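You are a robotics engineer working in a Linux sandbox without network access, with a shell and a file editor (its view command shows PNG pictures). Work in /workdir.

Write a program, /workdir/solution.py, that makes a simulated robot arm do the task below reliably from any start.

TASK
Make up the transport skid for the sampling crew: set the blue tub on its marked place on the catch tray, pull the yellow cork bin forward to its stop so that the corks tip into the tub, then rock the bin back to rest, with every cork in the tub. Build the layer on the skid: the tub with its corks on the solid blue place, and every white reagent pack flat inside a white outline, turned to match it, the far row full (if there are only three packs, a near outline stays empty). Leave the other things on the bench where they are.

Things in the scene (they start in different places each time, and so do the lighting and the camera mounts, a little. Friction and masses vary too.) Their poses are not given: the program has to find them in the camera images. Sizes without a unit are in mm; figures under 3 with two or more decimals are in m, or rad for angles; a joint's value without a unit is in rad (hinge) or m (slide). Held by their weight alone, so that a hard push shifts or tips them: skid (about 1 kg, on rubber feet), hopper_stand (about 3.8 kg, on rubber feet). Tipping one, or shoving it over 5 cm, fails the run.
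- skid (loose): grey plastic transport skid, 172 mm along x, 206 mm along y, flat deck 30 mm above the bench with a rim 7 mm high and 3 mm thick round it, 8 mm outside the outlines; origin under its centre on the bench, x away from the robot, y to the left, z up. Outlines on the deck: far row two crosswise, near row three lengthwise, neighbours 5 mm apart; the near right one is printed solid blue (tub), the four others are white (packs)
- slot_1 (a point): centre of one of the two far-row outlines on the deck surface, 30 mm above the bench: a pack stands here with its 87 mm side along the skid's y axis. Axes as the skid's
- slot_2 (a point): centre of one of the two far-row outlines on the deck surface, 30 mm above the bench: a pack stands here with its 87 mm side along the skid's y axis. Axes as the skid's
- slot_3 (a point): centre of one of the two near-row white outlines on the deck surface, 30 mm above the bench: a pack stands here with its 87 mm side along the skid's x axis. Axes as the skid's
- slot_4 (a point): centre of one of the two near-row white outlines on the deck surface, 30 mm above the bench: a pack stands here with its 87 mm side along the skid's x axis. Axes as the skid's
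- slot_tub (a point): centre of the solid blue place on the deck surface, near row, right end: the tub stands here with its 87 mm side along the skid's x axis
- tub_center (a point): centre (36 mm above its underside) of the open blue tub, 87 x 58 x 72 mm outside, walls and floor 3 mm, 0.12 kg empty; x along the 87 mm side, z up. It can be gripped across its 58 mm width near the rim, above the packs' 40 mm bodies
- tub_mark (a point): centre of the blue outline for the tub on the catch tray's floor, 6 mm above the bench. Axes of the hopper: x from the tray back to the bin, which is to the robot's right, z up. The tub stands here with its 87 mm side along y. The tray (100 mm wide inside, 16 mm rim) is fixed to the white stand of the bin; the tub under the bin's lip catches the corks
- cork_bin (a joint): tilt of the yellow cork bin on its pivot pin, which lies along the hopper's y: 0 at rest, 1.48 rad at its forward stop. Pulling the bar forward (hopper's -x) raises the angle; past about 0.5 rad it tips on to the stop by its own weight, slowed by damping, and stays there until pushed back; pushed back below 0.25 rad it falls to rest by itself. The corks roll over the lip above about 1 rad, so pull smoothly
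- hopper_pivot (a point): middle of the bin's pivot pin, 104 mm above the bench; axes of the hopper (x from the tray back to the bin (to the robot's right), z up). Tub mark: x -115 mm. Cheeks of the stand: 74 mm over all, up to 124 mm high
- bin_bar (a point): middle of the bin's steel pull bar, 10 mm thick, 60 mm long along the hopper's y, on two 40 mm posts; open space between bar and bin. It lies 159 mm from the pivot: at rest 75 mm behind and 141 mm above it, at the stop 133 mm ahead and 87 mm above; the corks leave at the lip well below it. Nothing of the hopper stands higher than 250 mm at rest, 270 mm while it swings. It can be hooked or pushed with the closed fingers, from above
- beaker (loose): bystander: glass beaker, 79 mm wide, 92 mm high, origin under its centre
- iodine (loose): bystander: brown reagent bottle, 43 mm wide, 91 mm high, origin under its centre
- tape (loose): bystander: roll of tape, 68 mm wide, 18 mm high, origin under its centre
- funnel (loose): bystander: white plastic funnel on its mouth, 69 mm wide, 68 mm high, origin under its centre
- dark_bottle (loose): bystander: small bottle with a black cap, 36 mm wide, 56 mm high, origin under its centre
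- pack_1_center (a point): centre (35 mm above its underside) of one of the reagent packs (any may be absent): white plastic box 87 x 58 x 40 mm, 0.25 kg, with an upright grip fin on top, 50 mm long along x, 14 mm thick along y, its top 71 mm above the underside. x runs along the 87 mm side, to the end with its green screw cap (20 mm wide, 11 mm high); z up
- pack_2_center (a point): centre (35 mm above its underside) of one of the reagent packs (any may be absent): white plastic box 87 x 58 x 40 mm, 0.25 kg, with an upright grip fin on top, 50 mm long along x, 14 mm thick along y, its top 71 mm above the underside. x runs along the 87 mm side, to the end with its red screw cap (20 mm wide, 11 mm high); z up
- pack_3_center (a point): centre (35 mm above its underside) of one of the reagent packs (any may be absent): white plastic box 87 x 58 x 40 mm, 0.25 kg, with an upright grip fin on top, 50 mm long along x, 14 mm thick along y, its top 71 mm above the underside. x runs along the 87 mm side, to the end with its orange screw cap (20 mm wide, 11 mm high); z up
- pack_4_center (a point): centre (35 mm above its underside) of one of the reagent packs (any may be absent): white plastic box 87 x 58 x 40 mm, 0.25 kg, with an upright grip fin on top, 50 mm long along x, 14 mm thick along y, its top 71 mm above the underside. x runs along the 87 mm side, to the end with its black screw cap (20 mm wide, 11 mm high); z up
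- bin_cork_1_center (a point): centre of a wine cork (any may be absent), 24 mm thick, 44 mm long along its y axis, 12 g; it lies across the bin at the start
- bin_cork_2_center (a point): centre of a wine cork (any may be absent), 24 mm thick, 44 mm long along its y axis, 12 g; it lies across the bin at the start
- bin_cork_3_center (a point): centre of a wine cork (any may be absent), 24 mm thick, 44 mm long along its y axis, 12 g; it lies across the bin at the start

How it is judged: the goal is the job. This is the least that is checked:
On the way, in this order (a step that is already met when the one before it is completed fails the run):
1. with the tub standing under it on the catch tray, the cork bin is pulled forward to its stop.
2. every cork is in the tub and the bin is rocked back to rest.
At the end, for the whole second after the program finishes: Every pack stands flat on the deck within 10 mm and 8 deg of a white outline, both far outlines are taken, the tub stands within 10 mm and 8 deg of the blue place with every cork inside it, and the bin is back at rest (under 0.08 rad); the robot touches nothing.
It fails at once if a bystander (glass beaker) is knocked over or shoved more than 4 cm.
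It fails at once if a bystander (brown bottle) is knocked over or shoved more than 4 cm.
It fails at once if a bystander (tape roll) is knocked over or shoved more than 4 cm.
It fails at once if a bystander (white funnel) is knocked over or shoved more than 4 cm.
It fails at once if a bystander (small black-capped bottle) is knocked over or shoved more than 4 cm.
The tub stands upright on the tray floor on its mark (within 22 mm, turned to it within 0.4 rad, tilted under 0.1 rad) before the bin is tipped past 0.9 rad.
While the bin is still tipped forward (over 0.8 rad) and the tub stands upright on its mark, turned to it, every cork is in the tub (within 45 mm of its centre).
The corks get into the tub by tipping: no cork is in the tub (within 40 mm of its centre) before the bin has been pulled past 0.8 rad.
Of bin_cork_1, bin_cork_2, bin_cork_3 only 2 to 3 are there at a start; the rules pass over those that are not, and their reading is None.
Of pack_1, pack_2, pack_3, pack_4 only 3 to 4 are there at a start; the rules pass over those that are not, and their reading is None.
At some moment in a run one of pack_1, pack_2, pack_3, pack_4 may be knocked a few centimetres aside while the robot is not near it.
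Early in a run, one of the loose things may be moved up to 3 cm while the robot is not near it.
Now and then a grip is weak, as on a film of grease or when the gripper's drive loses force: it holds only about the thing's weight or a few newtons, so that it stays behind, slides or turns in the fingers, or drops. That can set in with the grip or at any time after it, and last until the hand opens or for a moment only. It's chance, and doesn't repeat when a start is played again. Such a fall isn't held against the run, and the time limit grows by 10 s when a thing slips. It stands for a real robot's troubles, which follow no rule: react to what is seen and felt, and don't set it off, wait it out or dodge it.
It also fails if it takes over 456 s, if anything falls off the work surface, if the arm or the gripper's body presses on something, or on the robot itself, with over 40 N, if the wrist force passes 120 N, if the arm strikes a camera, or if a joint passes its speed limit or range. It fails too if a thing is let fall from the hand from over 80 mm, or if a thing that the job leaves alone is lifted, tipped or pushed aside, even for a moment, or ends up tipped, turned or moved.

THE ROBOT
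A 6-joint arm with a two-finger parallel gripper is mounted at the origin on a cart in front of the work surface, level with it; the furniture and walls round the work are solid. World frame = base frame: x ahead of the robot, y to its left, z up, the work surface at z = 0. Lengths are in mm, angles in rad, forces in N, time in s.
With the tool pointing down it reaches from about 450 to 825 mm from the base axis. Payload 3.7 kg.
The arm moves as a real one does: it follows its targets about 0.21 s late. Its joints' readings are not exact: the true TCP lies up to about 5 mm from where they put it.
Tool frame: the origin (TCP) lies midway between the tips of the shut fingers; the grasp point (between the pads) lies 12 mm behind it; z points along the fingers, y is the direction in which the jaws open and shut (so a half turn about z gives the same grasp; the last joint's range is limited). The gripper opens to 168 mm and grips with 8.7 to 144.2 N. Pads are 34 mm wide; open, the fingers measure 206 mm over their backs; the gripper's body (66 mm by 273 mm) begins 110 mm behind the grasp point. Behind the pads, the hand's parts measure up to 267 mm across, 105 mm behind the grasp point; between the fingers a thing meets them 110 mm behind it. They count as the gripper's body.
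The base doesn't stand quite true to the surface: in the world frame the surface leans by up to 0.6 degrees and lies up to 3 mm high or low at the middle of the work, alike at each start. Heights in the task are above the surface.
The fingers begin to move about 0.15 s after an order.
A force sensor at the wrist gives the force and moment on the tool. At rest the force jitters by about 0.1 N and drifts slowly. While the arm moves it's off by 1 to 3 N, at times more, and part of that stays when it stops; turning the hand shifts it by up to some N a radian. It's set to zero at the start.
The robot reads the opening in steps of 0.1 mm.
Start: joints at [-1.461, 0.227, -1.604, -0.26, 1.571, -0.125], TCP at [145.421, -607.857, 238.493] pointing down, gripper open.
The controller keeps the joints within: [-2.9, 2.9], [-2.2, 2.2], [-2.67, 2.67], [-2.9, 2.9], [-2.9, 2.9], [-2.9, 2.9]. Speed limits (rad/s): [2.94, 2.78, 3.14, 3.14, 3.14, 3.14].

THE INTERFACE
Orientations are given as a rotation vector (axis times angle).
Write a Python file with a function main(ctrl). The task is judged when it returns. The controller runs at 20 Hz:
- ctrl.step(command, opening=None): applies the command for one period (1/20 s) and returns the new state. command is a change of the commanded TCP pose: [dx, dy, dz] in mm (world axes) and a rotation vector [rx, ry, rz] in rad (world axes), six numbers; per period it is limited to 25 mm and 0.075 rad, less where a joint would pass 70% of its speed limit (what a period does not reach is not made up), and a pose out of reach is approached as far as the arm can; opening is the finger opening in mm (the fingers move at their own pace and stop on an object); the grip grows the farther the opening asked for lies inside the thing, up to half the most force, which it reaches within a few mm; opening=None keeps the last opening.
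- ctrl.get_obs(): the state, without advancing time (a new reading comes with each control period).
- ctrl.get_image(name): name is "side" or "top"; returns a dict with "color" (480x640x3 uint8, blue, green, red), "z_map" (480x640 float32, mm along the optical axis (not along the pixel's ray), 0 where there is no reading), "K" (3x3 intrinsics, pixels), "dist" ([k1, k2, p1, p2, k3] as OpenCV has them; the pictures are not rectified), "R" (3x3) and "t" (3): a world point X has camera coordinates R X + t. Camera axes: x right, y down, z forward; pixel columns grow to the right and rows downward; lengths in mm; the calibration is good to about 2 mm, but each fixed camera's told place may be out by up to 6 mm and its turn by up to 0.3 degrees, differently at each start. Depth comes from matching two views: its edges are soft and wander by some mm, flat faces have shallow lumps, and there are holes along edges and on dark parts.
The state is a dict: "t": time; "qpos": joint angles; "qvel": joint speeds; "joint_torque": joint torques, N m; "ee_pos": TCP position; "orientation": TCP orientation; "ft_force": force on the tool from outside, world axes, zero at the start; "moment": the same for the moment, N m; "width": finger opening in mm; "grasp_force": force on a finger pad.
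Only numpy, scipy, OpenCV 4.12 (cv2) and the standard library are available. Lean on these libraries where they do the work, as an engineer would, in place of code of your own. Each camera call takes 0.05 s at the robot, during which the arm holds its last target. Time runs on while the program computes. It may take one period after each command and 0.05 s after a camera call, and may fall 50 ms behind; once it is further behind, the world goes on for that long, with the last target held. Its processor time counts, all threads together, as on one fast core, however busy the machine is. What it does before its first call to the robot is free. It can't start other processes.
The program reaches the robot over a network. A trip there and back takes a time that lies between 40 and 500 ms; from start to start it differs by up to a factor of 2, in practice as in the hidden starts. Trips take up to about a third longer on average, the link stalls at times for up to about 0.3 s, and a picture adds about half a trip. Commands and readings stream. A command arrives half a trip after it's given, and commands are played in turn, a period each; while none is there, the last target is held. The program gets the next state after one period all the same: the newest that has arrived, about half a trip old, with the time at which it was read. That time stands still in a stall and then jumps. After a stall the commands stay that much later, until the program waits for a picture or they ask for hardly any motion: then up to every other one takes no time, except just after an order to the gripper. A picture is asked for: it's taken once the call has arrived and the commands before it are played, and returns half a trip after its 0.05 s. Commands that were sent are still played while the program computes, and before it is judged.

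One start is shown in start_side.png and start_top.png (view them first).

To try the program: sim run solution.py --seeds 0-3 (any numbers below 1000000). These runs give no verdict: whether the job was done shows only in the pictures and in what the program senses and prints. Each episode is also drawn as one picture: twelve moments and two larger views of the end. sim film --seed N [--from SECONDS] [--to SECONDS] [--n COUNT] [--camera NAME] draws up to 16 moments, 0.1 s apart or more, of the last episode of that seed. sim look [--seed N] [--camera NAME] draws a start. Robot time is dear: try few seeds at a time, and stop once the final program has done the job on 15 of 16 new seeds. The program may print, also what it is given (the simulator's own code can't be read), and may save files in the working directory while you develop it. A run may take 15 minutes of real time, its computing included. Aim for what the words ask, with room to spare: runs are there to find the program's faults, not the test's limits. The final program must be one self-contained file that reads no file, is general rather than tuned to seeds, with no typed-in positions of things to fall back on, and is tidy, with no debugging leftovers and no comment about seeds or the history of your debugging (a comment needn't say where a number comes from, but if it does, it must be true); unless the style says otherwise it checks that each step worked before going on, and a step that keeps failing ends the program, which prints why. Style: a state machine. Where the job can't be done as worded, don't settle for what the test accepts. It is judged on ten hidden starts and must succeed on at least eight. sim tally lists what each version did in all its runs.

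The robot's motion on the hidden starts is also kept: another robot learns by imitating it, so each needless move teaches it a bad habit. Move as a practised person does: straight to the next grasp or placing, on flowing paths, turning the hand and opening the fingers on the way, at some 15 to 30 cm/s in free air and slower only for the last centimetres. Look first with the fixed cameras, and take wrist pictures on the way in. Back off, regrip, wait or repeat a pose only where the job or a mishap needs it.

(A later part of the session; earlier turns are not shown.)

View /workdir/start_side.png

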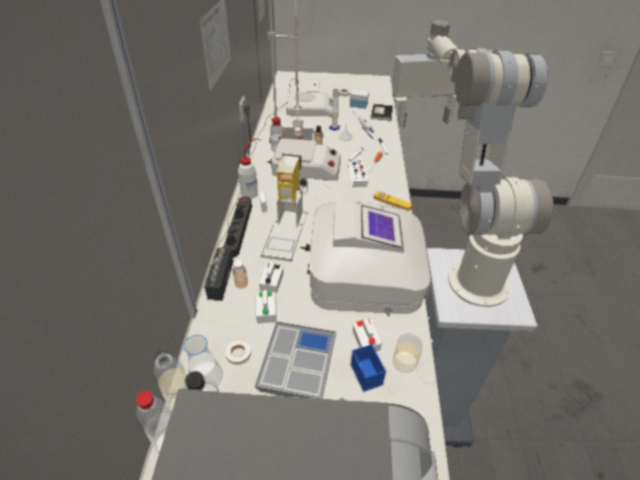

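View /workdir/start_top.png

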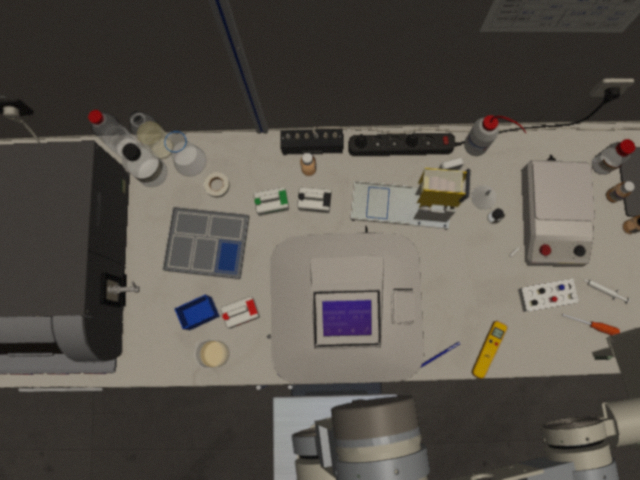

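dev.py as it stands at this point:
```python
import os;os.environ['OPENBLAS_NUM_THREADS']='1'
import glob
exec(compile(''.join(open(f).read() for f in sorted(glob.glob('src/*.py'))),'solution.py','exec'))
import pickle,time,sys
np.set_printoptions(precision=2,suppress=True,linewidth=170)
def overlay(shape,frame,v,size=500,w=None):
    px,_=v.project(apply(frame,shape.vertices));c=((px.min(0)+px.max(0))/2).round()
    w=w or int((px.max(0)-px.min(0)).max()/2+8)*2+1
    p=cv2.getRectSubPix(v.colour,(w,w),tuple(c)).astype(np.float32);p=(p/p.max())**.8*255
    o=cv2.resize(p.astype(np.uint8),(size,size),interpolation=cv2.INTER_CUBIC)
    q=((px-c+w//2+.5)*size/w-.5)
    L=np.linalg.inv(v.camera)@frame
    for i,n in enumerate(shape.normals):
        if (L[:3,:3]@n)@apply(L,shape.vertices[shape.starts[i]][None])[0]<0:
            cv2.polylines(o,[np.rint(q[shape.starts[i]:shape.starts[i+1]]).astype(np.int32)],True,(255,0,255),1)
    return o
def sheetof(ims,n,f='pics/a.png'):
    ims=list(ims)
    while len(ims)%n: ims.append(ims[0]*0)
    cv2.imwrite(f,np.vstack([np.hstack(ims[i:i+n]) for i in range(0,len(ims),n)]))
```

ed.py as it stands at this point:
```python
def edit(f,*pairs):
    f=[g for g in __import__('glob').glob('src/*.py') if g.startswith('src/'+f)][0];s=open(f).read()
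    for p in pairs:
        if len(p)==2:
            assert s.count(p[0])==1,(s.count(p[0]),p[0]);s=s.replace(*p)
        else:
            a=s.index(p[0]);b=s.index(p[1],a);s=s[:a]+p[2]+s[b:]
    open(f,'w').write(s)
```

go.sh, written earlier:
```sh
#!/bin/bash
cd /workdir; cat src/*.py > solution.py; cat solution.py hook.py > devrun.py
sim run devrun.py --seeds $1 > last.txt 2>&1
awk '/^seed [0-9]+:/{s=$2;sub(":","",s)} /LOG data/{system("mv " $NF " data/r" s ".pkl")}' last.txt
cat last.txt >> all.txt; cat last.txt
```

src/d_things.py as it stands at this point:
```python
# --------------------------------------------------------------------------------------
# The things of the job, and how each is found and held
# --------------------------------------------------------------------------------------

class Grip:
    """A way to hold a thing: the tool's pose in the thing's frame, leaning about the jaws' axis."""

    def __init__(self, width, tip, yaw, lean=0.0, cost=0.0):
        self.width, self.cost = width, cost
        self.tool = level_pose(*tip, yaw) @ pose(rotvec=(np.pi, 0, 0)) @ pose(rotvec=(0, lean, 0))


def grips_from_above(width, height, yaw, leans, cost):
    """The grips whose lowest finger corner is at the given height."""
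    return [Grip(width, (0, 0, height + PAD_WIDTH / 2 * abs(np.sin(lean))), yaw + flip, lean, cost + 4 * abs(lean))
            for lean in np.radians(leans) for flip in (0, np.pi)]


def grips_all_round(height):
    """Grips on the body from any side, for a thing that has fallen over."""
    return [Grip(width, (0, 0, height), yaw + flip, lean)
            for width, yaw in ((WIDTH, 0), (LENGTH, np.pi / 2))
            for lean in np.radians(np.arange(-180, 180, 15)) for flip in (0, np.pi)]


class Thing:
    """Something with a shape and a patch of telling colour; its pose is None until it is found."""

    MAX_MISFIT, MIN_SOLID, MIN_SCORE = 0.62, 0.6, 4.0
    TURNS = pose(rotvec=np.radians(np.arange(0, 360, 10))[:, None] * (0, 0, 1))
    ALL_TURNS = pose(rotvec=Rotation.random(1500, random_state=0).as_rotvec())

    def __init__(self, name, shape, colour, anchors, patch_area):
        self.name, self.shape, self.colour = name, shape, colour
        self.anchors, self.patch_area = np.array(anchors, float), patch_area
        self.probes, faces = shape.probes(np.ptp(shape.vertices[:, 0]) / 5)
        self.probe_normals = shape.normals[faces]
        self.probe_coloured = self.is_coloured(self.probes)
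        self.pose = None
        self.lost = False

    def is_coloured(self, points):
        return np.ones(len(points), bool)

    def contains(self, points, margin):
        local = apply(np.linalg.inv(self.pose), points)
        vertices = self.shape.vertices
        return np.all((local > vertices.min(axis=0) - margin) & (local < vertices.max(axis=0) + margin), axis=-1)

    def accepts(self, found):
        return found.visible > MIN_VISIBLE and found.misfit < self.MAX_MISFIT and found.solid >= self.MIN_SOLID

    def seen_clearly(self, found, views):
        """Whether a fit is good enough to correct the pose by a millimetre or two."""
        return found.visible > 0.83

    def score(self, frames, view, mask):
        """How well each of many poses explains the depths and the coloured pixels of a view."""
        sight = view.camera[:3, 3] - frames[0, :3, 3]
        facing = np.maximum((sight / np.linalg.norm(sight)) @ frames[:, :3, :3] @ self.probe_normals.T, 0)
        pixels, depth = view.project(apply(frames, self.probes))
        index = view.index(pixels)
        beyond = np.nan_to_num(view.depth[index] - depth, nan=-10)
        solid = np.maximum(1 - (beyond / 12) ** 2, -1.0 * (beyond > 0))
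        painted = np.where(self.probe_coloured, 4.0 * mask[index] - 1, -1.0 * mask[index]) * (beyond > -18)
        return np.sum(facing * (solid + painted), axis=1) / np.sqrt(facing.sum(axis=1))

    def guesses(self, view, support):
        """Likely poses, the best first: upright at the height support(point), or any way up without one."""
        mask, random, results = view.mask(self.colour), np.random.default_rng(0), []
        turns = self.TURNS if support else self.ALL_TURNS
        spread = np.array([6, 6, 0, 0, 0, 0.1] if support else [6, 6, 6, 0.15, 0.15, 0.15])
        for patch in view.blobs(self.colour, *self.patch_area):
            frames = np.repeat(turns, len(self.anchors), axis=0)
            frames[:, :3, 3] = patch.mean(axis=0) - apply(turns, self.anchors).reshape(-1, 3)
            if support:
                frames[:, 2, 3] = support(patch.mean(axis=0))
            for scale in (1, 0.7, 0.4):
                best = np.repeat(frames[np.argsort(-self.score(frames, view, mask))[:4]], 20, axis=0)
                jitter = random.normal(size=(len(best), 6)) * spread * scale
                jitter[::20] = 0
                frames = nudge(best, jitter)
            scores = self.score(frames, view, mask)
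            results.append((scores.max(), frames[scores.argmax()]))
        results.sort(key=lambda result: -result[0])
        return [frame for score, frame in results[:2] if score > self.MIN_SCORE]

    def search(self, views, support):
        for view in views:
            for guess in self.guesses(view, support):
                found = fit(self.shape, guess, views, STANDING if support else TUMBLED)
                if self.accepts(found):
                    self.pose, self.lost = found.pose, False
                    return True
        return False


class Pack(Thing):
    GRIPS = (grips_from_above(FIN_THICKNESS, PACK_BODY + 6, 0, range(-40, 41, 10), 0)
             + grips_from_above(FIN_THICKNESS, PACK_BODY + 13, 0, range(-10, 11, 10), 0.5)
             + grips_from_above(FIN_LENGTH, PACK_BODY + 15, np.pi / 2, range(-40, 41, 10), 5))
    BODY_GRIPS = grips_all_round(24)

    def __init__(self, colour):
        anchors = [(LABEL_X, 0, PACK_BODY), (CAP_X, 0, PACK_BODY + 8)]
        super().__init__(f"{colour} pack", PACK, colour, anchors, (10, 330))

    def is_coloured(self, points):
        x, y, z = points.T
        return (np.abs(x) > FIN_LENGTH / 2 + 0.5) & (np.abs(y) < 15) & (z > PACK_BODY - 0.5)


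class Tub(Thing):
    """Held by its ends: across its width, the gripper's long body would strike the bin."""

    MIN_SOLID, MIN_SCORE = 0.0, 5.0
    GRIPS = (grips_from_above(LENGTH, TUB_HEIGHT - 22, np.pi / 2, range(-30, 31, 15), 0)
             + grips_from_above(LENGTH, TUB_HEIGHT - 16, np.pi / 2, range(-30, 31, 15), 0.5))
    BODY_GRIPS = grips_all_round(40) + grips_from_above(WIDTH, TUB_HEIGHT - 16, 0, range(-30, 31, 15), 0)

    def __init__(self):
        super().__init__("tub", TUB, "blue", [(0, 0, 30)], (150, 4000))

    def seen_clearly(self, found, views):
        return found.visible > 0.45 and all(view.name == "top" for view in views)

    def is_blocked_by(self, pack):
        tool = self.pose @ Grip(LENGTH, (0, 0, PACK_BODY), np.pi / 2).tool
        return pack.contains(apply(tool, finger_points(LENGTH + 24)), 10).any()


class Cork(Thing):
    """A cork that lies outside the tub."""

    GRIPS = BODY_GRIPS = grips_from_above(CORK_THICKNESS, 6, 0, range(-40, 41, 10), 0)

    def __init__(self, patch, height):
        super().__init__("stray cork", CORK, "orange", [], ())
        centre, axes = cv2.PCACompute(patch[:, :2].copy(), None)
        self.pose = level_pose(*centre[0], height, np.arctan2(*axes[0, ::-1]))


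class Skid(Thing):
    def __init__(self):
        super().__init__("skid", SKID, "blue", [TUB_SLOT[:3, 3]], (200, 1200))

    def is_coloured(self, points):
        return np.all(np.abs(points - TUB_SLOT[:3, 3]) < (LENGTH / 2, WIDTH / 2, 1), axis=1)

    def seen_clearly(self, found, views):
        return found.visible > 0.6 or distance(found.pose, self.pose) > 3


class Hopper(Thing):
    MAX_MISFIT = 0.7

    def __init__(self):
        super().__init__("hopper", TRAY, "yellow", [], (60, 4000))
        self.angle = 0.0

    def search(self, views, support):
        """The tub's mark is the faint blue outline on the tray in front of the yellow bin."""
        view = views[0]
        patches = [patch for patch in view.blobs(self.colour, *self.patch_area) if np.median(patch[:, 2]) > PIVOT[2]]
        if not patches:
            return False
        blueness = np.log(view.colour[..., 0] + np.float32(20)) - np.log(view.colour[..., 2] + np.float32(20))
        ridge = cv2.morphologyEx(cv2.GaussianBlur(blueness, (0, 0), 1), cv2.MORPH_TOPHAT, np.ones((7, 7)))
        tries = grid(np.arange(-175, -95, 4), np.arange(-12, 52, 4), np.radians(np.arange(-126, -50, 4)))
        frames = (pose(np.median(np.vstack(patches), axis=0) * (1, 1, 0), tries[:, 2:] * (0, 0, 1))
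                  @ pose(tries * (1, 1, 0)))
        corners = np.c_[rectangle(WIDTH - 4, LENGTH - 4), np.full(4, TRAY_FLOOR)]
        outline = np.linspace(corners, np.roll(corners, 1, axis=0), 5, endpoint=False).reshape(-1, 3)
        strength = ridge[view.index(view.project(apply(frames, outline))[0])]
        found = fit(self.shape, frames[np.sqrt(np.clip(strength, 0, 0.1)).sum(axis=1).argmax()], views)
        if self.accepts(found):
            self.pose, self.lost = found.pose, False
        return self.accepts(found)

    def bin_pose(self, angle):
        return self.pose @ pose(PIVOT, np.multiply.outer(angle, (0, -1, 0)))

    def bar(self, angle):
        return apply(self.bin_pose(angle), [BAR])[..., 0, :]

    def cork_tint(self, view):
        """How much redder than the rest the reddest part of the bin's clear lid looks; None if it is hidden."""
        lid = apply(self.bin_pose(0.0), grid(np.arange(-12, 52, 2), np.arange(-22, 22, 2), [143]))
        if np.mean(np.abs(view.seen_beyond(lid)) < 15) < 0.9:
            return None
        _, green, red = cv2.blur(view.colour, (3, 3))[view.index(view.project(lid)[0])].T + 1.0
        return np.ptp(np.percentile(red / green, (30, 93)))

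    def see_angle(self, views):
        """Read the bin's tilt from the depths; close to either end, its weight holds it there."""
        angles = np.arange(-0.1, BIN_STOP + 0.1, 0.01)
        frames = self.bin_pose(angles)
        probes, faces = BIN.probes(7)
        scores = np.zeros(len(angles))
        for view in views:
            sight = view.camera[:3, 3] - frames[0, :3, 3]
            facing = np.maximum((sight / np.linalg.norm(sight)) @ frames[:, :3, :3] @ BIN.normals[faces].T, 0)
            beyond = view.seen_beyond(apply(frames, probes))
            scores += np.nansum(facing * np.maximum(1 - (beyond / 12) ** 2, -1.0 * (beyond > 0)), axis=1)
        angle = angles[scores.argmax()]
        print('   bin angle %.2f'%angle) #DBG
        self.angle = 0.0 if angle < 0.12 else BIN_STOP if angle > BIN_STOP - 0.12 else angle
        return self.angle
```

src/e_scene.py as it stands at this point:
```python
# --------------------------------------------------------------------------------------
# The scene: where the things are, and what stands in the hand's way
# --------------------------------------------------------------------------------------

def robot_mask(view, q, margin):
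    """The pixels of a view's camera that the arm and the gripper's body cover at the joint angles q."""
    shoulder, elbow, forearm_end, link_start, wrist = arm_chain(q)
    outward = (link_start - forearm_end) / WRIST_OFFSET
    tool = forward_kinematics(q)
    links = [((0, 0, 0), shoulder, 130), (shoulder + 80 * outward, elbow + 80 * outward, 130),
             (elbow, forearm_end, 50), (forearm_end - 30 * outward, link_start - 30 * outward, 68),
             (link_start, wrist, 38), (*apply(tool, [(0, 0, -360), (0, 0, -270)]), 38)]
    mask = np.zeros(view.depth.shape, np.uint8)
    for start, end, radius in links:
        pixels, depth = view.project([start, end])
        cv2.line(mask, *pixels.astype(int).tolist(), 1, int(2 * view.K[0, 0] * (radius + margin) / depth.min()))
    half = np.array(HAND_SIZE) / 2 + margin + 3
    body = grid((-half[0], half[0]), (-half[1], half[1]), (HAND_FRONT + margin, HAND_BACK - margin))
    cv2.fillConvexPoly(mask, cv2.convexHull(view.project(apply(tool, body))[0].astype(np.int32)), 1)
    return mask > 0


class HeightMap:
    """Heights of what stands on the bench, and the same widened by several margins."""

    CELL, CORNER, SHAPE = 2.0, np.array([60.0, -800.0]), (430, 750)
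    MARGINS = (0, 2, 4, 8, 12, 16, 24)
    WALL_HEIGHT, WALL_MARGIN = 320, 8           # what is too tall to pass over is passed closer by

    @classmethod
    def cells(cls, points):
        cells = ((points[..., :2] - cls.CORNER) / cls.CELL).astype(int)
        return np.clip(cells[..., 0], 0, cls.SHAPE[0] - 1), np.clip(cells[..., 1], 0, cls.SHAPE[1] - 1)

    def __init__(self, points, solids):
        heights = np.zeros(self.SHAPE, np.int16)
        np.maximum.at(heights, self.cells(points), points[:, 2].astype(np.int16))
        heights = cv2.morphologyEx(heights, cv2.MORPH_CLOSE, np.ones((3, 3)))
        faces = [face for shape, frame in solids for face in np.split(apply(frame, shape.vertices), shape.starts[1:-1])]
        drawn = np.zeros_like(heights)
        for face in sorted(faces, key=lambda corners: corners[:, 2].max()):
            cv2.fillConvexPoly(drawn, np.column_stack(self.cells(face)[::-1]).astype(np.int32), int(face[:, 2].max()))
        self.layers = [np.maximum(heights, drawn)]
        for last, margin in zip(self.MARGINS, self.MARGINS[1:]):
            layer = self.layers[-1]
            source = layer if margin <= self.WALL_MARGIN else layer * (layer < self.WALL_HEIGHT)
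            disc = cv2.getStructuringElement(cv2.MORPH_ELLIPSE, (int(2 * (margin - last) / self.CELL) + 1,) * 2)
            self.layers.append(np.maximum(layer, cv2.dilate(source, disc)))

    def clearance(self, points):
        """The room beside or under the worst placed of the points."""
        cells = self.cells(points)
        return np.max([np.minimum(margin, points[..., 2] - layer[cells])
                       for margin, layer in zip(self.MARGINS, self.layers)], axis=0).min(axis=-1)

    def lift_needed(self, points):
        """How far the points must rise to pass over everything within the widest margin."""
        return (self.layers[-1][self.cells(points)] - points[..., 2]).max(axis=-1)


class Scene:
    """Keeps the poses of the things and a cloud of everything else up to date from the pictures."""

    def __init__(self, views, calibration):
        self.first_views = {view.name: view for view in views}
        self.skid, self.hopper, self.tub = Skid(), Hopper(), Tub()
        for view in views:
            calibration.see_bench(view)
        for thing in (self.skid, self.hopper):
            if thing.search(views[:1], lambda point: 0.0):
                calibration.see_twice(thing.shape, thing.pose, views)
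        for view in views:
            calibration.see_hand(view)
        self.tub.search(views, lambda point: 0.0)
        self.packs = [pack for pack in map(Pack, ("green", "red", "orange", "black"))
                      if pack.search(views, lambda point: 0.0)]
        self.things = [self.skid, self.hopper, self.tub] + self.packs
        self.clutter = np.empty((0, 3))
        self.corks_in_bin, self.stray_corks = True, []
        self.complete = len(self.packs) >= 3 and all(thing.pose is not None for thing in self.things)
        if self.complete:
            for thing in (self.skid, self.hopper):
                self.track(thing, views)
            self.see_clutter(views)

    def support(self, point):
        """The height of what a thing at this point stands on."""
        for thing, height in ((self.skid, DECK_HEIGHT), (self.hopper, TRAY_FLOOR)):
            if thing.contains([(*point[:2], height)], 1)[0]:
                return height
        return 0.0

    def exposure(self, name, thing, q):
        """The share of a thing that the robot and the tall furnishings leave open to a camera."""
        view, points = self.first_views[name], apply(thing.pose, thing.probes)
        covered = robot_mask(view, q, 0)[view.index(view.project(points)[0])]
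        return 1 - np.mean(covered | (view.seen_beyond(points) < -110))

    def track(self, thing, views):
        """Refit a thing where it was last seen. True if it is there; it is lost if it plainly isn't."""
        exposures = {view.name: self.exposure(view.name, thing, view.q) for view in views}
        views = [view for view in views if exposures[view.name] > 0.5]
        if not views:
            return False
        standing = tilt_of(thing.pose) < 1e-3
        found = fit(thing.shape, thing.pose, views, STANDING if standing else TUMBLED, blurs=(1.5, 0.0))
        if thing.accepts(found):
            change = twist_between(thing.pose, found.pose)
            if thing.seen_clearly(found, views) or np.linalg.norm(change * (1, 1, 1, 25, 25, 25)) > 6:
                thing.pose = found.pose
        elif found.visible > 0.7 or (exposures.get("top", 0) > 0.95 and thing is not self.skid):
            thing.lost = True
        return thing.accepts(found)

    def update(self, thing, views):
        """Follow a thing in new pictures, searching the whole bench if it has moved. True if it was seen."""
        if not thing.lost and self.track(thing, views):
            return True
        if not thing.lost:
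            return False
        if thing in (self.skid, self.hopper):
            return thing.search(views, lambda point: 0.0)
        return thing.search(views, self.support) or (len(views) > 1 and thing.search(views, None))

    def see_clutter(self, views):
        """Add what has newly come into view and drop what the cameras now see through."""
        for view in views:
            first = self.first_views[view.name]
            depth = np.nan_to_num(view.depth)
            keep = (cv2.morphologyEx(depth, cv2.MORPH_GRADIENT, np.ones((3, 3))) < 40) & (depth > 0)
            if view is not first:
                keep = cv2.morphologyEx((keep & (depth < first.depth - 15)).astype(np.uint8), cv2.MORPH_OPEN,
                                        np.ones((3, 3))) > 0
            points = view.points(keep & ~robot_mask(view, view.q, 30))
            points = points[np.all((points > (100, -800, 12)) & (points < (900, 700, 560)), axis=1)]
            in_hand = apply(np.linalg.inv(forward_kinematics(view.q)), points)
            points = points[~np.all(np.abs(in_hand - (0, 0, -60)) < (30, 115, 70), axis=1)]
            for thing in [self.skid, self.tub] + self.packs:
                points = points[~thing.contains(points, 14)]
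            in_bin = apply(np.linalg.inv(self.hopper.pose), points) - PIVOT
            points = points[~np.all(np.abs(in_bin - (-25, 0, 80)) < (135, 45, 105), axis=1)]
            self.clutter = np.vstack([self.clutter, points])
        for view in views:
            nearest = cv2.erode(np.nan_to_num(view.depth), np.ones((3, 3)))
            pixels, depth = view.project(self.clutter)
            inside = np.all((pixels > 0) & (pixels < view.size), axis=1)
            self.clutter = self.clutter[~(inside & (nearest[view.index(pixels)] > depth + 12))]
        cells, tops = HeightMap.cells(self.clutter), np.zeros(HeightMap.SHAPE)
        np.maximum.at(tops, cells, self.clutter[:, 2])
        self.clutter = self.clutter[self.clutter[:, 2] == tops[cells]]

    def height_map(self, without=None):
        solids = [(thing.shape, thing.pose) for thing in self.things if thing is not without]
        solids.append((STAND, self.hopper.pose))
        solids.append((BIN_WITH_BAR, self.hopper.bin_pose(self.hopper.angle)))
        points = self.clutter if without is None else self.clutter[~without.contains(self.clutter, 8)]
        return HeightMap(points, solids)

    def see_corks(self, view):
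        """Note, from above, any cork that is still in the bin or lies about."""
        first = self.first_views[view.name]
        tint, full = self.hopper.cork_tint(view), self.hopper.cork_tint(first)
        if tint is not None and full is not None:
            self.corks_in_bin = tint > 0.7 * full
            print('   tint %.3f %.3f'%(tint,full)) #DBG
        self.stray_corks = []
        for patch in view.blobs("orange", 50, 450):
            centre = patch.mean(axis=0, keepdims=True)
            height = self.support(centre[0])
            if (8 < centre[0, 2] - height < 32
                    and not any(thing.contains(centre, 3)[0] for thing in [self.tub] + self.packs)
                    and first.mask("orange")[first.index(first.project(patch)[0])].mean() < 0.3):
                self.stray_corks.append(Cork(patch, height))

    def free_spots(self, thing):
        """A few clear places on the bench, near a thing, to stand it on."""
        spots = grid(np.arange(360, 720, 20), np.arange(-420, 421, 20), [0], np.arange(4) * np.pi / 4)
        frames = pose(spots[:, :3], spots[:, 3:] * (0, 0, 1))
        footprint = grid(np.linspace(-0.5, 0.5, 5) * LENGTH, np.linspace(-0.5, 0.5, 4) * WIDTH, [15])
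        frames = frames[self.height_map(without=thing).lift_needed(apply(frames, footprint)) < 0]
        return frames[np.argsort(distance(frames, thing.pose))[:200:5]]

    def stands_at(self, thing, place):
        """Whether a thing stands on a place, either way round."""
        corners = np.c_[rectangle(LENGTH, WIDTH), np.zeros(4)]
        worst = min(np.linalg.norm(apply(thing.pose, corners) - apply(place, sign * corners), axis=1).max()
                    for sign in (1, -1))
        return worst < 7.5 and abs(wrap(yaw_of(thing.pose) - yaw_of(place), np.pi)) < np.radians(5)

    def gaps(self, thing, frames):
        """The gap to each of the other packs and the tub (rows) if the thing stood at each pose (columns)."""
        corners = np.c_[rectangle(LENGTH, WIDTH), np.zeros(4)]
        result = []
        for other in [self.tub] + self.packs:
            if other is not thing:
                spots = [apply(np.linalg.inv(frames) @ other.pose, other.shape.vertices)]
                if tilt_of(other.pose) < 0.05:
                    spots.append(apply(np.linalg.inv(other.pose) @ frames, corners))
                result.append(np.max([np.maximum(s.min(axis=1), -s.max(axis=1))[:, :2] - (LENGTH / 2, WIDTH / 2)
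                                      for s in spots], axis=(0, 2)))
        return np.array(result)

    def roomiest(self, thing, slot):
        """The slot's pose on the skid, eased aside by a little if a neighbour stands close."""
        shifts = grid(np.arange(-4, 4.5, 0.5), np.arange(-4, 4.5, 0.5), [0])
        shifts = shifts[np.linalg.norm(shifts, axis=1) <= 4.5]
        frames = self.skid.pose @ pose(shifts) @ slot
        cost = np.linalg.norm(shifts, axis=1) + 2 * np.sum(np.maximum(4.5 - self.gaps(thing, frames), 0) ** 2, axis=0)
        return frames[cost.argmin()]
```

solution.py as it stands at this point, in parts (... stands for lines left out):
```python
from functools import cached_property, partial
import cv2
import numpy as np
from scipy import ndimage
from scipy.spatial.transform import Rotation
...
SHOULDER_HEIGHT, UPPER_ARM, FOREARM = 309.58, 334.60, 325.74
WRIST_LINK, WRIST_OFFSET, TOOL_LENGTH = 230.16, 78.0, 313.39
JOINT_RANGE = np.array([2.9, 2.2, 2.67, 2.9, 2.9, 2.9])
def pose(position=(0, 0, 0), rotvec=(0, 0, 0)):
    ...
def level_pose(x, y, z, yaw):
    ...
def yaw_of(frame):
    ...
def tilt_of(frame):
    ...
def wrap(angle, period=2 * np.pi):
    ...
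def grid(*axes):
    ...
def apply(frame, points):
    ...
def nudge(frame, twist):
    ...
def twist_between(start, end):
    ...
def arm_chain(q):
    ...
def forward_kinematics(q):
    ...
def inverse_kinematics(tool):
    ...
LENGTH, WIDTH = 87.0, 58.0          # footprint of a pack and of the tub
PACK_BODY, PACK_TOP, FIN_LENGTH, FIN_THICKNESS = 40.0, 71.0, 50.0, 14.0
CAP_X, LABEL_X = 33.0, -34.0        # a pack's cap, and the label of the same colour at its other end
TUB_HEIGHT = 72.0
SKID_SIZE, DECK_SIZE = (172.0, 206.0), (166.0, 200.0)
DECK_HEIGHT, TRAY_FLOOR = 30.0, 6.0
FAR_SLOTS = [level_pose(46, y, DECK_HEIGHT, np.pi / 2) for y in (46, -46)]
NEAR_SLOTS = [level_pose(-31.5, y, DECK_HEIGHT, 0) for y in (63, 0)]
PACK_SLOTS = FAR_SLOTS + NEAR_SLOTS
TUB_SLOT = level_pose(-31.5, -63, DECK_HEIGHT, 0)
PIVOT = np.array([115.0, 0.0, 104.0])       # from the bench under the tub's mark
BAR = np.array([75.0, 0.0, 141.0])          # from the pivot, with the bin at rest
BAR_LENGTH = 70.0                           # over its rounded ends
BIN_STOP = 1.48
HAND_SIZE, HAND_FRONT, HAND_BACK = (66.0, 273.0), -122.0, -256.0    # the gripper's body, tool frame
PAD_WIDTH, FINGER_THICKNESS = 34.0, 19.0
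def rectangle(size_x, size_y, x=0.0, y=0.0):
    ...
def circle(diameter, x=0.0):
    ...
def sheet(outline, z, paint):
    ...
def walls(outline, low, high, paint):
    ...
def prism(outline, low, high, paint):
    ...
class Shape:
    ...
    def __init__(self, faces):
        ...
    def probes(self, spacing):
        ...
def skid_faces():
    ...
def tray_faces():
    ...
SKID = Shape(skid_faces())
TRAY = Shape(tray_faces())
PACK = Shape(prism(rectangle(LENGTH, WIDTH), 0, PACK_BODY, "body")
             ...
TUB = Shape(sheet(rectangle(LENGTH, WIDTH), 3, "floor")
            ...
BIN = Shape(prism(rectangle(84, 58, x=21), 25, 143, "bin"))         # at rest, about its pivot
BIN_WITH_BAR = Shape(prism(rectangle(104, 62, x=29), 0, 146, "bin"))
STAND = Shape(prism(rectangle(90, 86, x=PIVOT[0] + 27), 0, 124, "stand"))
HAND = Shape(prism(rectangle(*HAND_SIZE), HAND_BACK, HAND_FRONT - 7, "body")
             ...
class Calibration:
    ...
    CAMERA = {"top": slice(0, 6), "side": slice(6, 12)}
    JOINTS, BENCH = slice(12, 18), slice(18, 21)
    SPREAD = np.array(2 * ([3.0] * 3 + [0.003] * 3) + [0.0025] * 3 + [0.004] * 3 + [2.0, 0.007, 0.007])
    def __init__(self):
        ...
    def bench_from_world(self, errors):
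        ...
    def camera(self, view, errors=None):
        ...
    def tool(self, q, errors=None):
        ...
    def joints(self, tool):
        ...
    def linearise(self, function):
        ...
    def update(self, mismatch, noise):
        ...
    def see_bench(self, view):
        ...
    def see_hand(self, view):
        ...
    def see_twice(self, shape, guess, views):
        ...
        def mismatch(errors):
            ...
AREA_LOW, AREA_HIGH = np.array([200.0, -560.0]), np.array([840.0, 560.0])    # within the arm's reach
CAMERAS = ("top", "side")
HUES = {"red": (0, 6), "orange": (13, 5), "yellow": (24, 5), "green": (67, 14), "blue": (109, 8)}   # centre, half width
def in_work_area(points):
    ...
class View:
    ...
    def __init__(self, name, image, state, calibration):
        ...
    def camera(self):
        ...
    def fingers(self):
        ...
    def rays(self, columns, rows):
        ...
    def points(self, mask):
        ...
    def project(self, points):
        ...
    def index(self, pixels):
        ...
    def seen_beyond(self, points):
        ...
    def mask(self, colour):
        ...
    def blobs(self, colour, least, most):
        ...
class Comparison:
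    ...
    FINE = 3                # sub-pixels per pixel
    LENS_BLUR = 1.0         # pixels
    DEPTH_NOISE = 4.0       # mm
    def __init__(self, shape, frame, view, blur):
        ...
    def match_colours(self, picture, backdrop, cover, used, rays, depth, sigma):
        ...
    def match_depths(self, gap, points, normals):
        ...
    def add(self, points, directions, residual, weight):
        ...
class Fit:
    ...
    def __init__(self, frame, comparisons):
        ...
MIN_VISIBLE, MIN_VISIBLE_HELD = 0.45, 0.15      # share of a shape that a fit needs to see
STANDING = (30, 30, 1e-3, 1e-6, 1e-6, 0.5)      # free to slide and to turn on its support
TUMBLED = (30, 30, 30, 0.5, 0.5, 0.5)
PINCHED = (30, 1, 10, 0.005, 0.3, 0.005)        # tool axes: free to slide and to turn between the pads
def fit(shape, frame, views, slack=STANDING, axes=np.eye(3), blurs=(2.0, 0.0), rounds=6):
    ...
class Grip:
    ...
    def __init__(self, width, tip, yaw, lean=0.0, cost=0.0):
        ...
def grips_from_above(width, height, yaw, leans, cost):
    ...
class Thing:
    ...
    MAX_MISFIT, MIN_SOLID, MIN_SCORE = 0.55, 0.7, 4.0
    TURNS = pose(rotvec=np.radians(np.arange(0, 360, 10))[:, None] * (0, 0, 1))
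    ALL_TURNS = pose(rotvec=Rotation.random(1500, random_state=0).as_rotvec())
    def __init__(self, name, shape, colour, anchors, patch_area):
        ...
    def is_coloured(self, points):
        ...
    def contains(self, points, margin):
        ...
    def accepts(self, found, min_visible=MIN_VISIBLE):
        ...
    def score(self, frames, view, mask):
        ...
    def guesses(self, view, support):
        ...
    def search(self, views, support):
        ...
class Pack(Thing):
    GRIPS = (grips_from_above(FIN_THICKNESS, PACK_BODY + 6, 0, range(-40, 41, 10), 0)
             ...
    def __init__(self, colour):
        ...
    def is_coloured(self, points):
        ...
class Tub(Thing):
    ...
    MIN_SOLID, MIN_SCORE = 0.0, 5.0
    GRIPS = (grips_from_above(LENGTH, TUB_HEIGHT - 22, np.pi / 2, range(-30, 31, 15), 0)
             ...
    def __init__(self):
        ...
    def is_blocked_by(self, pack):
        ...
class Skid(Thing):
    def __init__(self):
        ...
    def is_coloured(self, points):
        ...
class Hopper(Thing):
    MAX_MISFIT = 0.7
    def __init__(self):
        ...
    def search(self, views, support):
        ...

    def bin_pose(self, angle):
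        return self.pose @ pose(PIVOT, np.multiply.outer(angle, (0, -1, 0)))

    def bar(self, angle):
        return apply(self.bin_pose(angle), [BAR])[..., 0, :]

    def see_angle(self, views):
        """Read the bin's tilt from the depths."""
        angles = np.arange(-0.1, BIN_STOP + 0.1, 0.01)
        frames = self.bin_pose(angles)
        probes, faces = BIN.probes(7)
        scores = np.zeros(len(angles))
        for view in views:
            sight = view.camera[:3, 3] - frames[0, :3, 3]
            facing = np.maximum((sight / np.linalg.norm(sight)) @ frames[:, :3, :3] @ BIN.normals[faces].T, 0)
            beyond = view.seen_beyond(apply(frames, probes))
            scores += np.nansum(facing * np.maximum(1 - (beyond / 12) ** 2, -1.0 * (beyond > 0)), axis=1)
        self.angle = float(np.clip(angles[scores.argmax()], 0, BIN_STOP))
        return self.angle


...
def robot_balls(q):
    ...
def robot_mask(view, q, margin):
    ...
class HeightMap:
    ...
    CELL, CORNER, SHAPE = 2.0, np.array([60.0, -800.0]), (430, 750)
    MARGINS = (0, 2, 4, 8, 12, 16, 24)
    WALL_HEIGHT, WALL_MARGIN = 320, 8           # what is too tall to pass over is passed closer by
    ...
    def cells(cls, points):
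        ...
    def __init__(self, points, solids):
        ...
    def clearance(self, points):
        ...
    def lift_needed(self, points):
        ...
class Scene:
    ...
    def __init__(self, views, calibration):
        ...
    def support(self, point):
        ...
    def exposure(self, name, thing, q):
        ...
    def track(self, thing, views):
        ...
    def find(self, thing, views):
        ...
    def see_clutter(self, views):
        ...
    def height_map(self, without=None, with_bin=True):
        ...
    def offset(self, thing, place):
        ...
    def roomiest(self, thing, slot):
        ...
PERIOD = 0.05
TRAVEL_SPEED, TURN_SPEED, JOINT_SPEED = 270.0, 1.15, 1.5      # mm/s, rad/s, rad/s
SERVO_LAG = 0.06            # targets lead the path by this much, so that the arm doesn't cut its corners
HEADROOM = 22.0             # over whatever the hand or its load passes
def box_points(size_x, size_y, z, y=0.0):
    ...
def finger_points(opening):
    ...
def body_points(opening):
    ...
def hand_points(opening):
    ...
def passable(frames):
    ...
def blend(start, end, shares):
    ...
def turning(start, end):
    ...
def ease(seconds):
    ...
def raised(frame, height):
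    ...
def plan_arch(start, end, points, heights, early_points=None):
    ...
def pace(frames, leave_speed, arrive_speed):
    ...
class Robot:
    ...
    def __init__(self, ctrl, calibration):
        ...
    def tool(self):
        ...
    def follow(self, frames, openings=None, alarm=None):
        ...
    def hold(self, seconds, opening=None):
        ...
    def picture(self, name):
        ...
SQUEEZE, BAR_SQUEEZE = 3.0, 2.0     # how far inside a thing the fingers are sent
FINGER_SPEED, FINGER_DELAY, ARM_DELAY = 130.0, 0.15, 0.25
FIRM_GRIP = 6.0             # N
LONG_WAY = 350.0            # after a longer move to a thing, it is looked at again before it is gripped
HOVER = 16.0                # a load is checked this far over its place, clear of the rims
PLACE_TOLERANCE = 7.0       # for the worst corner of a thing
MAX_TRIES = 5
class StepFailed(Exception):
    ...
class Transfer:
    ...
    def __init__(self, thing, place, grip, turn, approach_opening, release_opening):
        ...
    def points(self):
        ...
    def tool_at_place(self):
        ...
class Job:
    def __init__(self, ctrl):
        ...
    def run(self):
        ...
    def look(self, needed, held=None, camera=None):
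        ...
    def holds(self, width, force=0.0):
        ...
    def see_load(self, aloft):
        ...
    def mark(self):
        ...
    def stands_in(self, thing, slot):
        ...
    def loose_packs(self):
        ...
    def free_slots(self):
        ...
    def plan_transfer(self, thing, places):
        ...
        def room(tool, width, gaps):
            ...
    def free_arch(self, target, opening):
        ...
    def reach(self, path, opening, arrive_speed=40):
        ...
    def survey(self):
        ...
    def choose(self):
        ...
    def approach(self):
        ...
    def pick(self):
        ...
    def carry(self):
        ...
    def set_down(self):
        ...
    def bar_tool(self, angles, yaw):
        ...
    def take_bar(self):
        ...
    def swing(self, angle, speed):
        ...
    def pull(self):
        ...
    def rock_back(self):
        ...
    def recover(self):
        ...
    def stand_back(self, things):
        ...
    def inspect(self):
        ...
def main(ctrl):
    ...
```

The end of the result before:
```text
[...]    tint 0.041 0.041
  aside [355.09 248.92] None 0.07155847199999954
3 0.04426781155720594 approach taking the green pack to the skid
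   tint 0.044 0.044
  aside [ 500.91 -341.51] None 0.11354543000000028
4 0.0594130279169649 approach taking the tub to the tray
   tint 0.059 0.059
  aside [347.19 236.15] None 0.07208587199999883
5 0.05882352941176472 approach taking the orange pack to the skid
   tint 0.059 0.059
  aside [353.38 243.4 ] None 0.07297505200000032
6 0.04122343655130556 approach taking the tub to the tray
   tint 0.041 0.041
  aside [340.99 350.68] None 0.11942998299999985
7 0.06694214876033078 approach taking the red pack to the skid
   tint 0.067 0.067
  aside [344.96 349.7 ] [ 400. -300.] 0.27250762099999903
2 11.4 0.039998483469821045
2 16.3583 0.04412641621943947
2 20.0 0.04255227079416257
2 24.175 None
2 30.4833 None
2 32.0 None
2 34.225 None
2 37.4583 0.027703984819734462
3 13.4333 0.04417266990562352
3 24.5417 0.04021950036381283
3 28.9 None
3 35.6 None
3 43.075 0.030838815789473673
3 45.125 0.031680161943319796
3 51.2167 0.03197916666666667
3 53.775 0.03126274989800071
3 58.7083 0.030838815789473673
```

```bash
cd /workdir; cat > t13.py <<'E'
from dev import *
C=pickle.load(open('data/cases.pkl','rb'))
for sd,P,ts in (('2',level_pose(674,-113.8,0,np.radians(-103.6)),(11,16,37)),('3',level_pose(662,-122,0,np.radians(-102.5)),(13,24,43))):
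    V={int(t):v for s,t,n,_,v in C if s==sd and v.name=='top'};h=Hopper();h.pose=P
    lid=apply(h.bin_pose(0.),grid(np.arange(-16,60,4),np.arange(-22,23,4),[143]))
    c=[cv2.blur(V[t].colour,(3,3))[V[t].index(V[t].project(lid)[0])].astype(float) for t in ts]
    for k in(1,2): print(np.linalg.norm(c[k]-c[0],axis=1).reshape(19,-1).T[::-2].astype(int))
E
python3 t13.py
```

```text
[[1 1 0 0 1 1 0 1 1 0 2 1 1 1 1 1 1 1 1]
 [1 1 0 1 0 1 1 3 3 1 1 1 1 1 0 1 3 2 1]
 [1 1 1 1 1 2 1 1 2 1 2 2 1 1 2 1 2 1 1]
 [3 1 0 1 1 1 1 0 1 1 1 1 2 1 1 0 1 1 1]
 [1 1 1 1 2 1 1 1 2 2 3 1 1 1 2 0 3 2 2]
 [1 2 1 1 1 0 1 2 2 1 1 1 2 2 2 1 0 1 3]]
[[ 1  2  1  1  1  3  3  1  3  3  1  2  2  2  2  3  3  3  4]
 [ 4  2  1  1  3  3  3  4  5  4  4  4  2  3  1  1  3  4  3]
 [ 2  6  8 18 21 19 16  6  6 10  6  4  3  2  0  1  3  4  3]
 [ 5  7 15 17 20 17 12 11 18 23 23 16 13 16 22 13  4  3  3]
 [ 3  5 12 19 19 16 17 16 17 19 17 14 15 18 20 18 11  4  4]
 [ 3  8 12 18 18 16 17 16 17 17 16 17 16 18 19 15  9  5  1]]
[[5 6 4 4 6 6 5 6 5 6 6 3 4 3 4 6 7 4 4]
 [4 3 4 5 5 6 6 5 4 5 4 5 5 5 5 5 4 5 6]
 [5 6 5 6 5 4 4 5 3 4 6 5 6 6 6 5 4 4 5]
 [4 6 5 5 6 6 5 6 7 7 6 6 7 7 5 5 4 4 4]
 [5 6 6 5 6 7 4 5 4 4 4 5 5 6 6 5 5 5 5]
 [6 7 7 6 6 5 6 4 4 5 5 5 4 4 5 4 4 6 4]]
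[[ 2  4  2  4  3  4  2  2  2  1  2 11  5  1  2  1  2  3  2]
 [ 1  2  2  1  1  1  1  0  3  2  2  2  2  1  1  1  1  1  1]
 [ 2  3  3  2  1  1  1  2  4  4  6  1  1  1  1  1  1  1  3]
 [ 3  1  3  3  2  4 12 14 16 18 18 15 14 16 13 16  4  1  2]
 [ 1  1  1  3  2  5 17 22 21 19 21 23 19 18 18 13 11  2  1]
 [ 1  1  0  1  1  7 13 23 21 20 20 22 23 20 20 16  8  2  1]]
```

```bash
cd /workdir; python3 - <<'E'
from ed import edit
edit('d',("    def cork_tint(","    def see_angle",'''    def cork_tint(self, view):
        """The colour of the bin's clear lid over the hindmost cork, less that beside it; None if it is hidden."""
        spots = np.array([grid(np.arange(27, 42, 2), np.arange(-5, 6, 2) + y, [143]) for y in (-13, 15)])
        spots = apply(self.bin_pose(0.0), spots)
        if np.mean(np.abs(view.seen_beyond(spots)) < 15) < 0.9:
            return None
        return np.subtract(*view.colour[view.index(view.project(spots)[0])].mean(axis=1))

'''))
edit('e',("            self.corks_in_bin = tint >","        self.stray_corks = []\n        for","            self.corks_in_bin = np.linalg.norm(tint - full) < 4\n            print('   tint %.1f'%np.linalg.norm(tint-full)) #DBG\n"))
E
time ./go.sh 0-3
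```

```text
seed 0: ran (72.65 s, 2.16 s of it while the program computed)
  peaks (forces smoothed over 0.04 s; joint_speed as a share of its limit): {'wrist_N': 34.35, 'joint_speed': 0.47}
  printed:
    4.1 taking the tub to the tray at [ 527.7 -328.2   -0. ] yaw 83 tilt 0 grip w87 cost 0.0 open 123/101
       bin angle 1.49
       bin angle -0.02
    25.9 taking the green pack to the skid at [683.4 167.5  -0. ] yaw 99 tilt 0 grip w14 cost 0.0 open 74/28
    31.8 taking the black pack to the skid at [367.5 242.8  -0. ] yaw 80 tilt 0 grip w14 cost 0.0 open 74/28
    39.9 taking the red pack to the skid at [374.9 350.6  -0. ] yaw 102 tilt 0 grip w14 cost 0.0 open 74/28
       tint 17.1
    47.6 taking the tub to the skid at [ 660.2 -107.     6. ] yaw -5 tilt 0 grip w87 cost 0.0 open 123/92
    57.1 taking the green pack to the skid at [592.2 361.6  30. ] yaw 87 tilt 0 grip w14 cost 0.0 open 20/23
       tint 17.1
    62.5 taking the red pack to the skid at [515.5 323.7  30. ] yaw 173 tilt 0 grip w14 cost 0.0 open 20/19
       tint 16.7
    The skid is made up.
       END green pack [46. 46.] [ 0.2 -1.3 -0. ] -0.2 deg True
       END red pack [-31.5   0. ] [0.4 0.4 0. ] 0.8 deg True
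       END black pack [ 46. -46.] [ 1.  -2.6  0. ] 0.2 deg True
       END tub [-31.5 -63. ] [ 0.6 -2.6  0. ] 0.9 deg True
       peaks pick 37@48 carry 19@36 take_bar 11@16 pull 33@19 rock_back 34@20 shift 8@67
    t=70.9 pictures tstsststsssssstssstst LOG data/run_538873.pkl
seed 1: ran (91.39 s, 3.07 s of it while the program computed)
  peaks (forces smoothed over 0.04 s; joint_speed as a share of its limit): {'wrist_N': 34.56, 'joint_speed': 0.48}
  printed:
    4.8 taking the black pack to the skid at [ 523.4 -334.6    0. ] yaw 110 tilt 0 grip w50 cost 5.0 open 86/64
    15.4 taking the red pack to the skid at [672.8  61.6  -0. ] yaw 106 tilt 0 grip w14 cost 0.5 open 50/28
       offcentre [ 7.   9.4  0.   0.   0.  -0.2] 0.605475040257649 0.5218935
    Trouble with taking the red pack to the skid: it had moved.
    21.2 taking the red pack to the skid at [679.7  70.9   0. ] yaw 94 tilt 0 grip w14 cost 0.0 open 38/28
    29.2 taking the tub to the tray at [667.6 155.4   0. ] yaw -77 tilt 0 grip w87 cost 0.0 open 123/101
       bin angle 1.57
       bin angle -0.00
    52.1 taking the red pack to the skid at [605.  285.7  30. ] yaw 99 tilt 0 grip w14 cost 0.0 open 74/28
    55.7 taking the green pack to the skid at [363.9 244.7  -0. ] yaw 116 tilt 0 grip w14 cost 0.0 open 74/28
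    63.8 taking the orange pack to the skid at [338.2 384.2  -0. ] yaw 92 tilt 0 grip w14 cost 0.0 open 74/19
    Trouble with taking the orange pack to the skid: the fingers did not get a firm hold.
    69.0 taking the orange pack to the skid at [338.2 384.2  -0. ] yaw 92 tilt 0 grip w14 cost 0.0 open 74/19
       tint 18.0
    76.5 taking the tub to the skid at [ 658.8 -121.5    6. ] yaw -9 tilt 0 grip w87 cost 0.0 open 123/92
       tint 17.9
       tint 17.9
       tint 17.5
    The skid is made up.
       END green pack [-31.5  63. ] [ 1.6  0.4 -1.1] -0.1 deg True
       END red pack [ 46. -46.] [-0.1 -1.  -0. ] 0.7 deg True
       END orange pack [-31.5   0. ] [-2.   0.2 -0. ] 0.4 deg True
       END black pack [46. 46.] [-1.1 -1.3  0. ] -0.2 deg True
       END tub [-31.5 -63. ] [-0.2 -0.1  0. ] -0.0 deg True
       peaks pick 22@77 carry 16@60 recover 8@20 take_bar 13@42 pull 34@45 rock_back 35@45 shift 7@54
    t=89.5 pictures tstststssttststssssssststtt LOG data/run_504456.pkl
seed 2: ran (95.92 s, 3.06 s of it while the program computed)
  peaks (forces smoothed over 0.04 s; joint_speed as a share of its limit): {'wrist_N': 32.05, 'joint_speed': 0.42}
  printed:
    4.6 taking the black pack to the skid at [ 516.4 -311.9   -0. ] yaw 97 tilt 0 grip w14 cost 2.1 open 74/28
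    13.6 taking the orange pack to the skid at [673.3  44.8  -0. ] yaw 96 tilt 0 grip w14 cost 0.5 open 50/28
    21.9 taking the tub to the tray at [681.6 169.2  -0. ] yaw 114 tilt 0 grip w87 cost 0.0 open 123/101
       bin angle 1.45
       bin angle 0.03
    44.8 taking the green pack to the skid at [374.2 243.7  -0. ] yaw 68 tilt 0 grip w14 cost 0.0 open 74/28
    51.5 taking the red pack to the skid at [366.9 346.6  -0. ] yaw 109 tilt 0 grip w14 cost 0.0 open 74/19
       tint 15.9
       tint 15.2
    Trouble with taking the red pack to the skid: its place is obstructed.
    63.1 taking the black pack to the skid at [591.3 366.8  30. ] yaw 85 tilt 0 grip w14 cost 0.5 open 20/23
       tint 15.3
    68.7 taking the green pack to the skid at [518.9 389.8  30. ] yaw -4 tilt 0 grip w14 cost 0.0 open 74/28
    74.6 taking the red pack to the skid at [380.5 320.4  -0. ] yaw 133 tilt 0 grip w14 cost 0.0 open 74/19
       tint 15.3
       tint 15.1
    82.2 taking the tub to the skid at [ 675.2 -114.1    6. ] yaw 167 tilt 0 grip w87 cost 0.0 open 123/92
       tint 15.5
       tint 16.2
    The skid is made up.
       END green pack [-31.5  63. ] [ 1.2  0.8 -0. ] 0.5 deg True
       END red pack [-31.5   0. ] [1.5 0.5 0. ] 0.3 deg True
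       END orange pack [ 46. -46.] [ 0.8 -3.4 -0. ] 0.6 deg True
       END black pack [46. 46.] [ 0.9 -0.7 -0. ] 0.2 deg True
       END tub [-31.5 -63. ] [ 1.1 -0.7  0. ] 0.0 deg True
       peaks pick 25@63 carry 34@58 take_bar 12@34 pull 31@38 rock_back 32@38 back_out 30@59 shift 8@67
    t=94.1 pictures tstttsttststssssttsstssttstt LOG data/run_523374.pkl
seed 3: ran (95.92 s, 2.84 s of it while the program computed)
  peaks (forces smoothed over 0.04 s; joint_speed as a share of its limit): {'wrist_N': 41.02, 'joint_speed': 0.35}
  printed:
    5.1 taking the green pack to the skid at [ 520.3 -336.2   -0. ] yaw 102 tilt 0 grip w14 cost 2.1 open 74/28
    14.9 taking the orange pack to the skid at [367.2 346.5  -0. ] yaw 104 tilt 0 grip w14 cost 0.0 open 74/28
    23.2 taking the tub to the tray at [359.3 234.4   0. ] yaw -85 tilt 0 grip w87 cost 0.5 open 101/101
    Trouble with taking the tub to the tray: the fingers did not get a firm hold.
    32.0 taking the tub to the tray at [358.4 235.1   0. ] yaw -85 tilt 0 grip w87 cost 0.5 open 111/101
    Trouble with taking the tub to the tray: the fingers did not get a firm hold.
    40.2 taking the tub to the tray at [358.2 235.1   0. ] yaw -85 tilt 0 grip w87 cost 0.5 open 111/101
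       bin angle 1.53
       bin angle 0.02
    64.2 taking the orange pack to the skid at [581.1 285.   30. ] yaw 89 tilt 0 grip w14 cost 0.0 open 74/28
    67.9 taking the green pack to the skid at [583.3 373.   30. ] yaw 89 tilt 0 grip w14 cost 0.0 open 74/28
    72.9 taking the red pack to the skid at [656.7  51.5  -0. ] yaw 115 tilt 0 grip w14 cost 1.2 open 74/28
    81.7 taking the tub to the skid at [ 662.  -121.2    6. ] yaw -12 tilt 0 grip w87 cost 0.0 open 123/92
    The skid is made up.
       END green pack [46. 46.] [-0.3 -2.  -0. ] -0.5 deg True
       END red pack [-31.5   0. ] [ 0.  -0.2 -0. ] 1.2 deg True
       END orange pack [ 46. -46.] [-1.4 -0.9 -0. ] 0.3 deg True
       END tub [-31.5 -63. ] [0.3 0.1 0. ] 0.0 deg True
       peaks pick 28@24 carry 20@45 take_bar 28@50 pull 40@57 rock_back 41@58 shift 8@72
    t=94.0 pictures tstttsssstsstsststssstststt LOG data/run_519622.pkl
seed 0 drawn, picture: /workdir/pics/film_18_0.png
seed 1 drawn, picture: /workdir/pics/film_18_1.png
seed 2 drawn, picture: /workdir/pics/film_18_2.png
seed 3 drawn, picture: /workdir/pics/film_18_3.png
4 run

real	8m48.423s
user	0m0.140s
sys	0m0.090s
```

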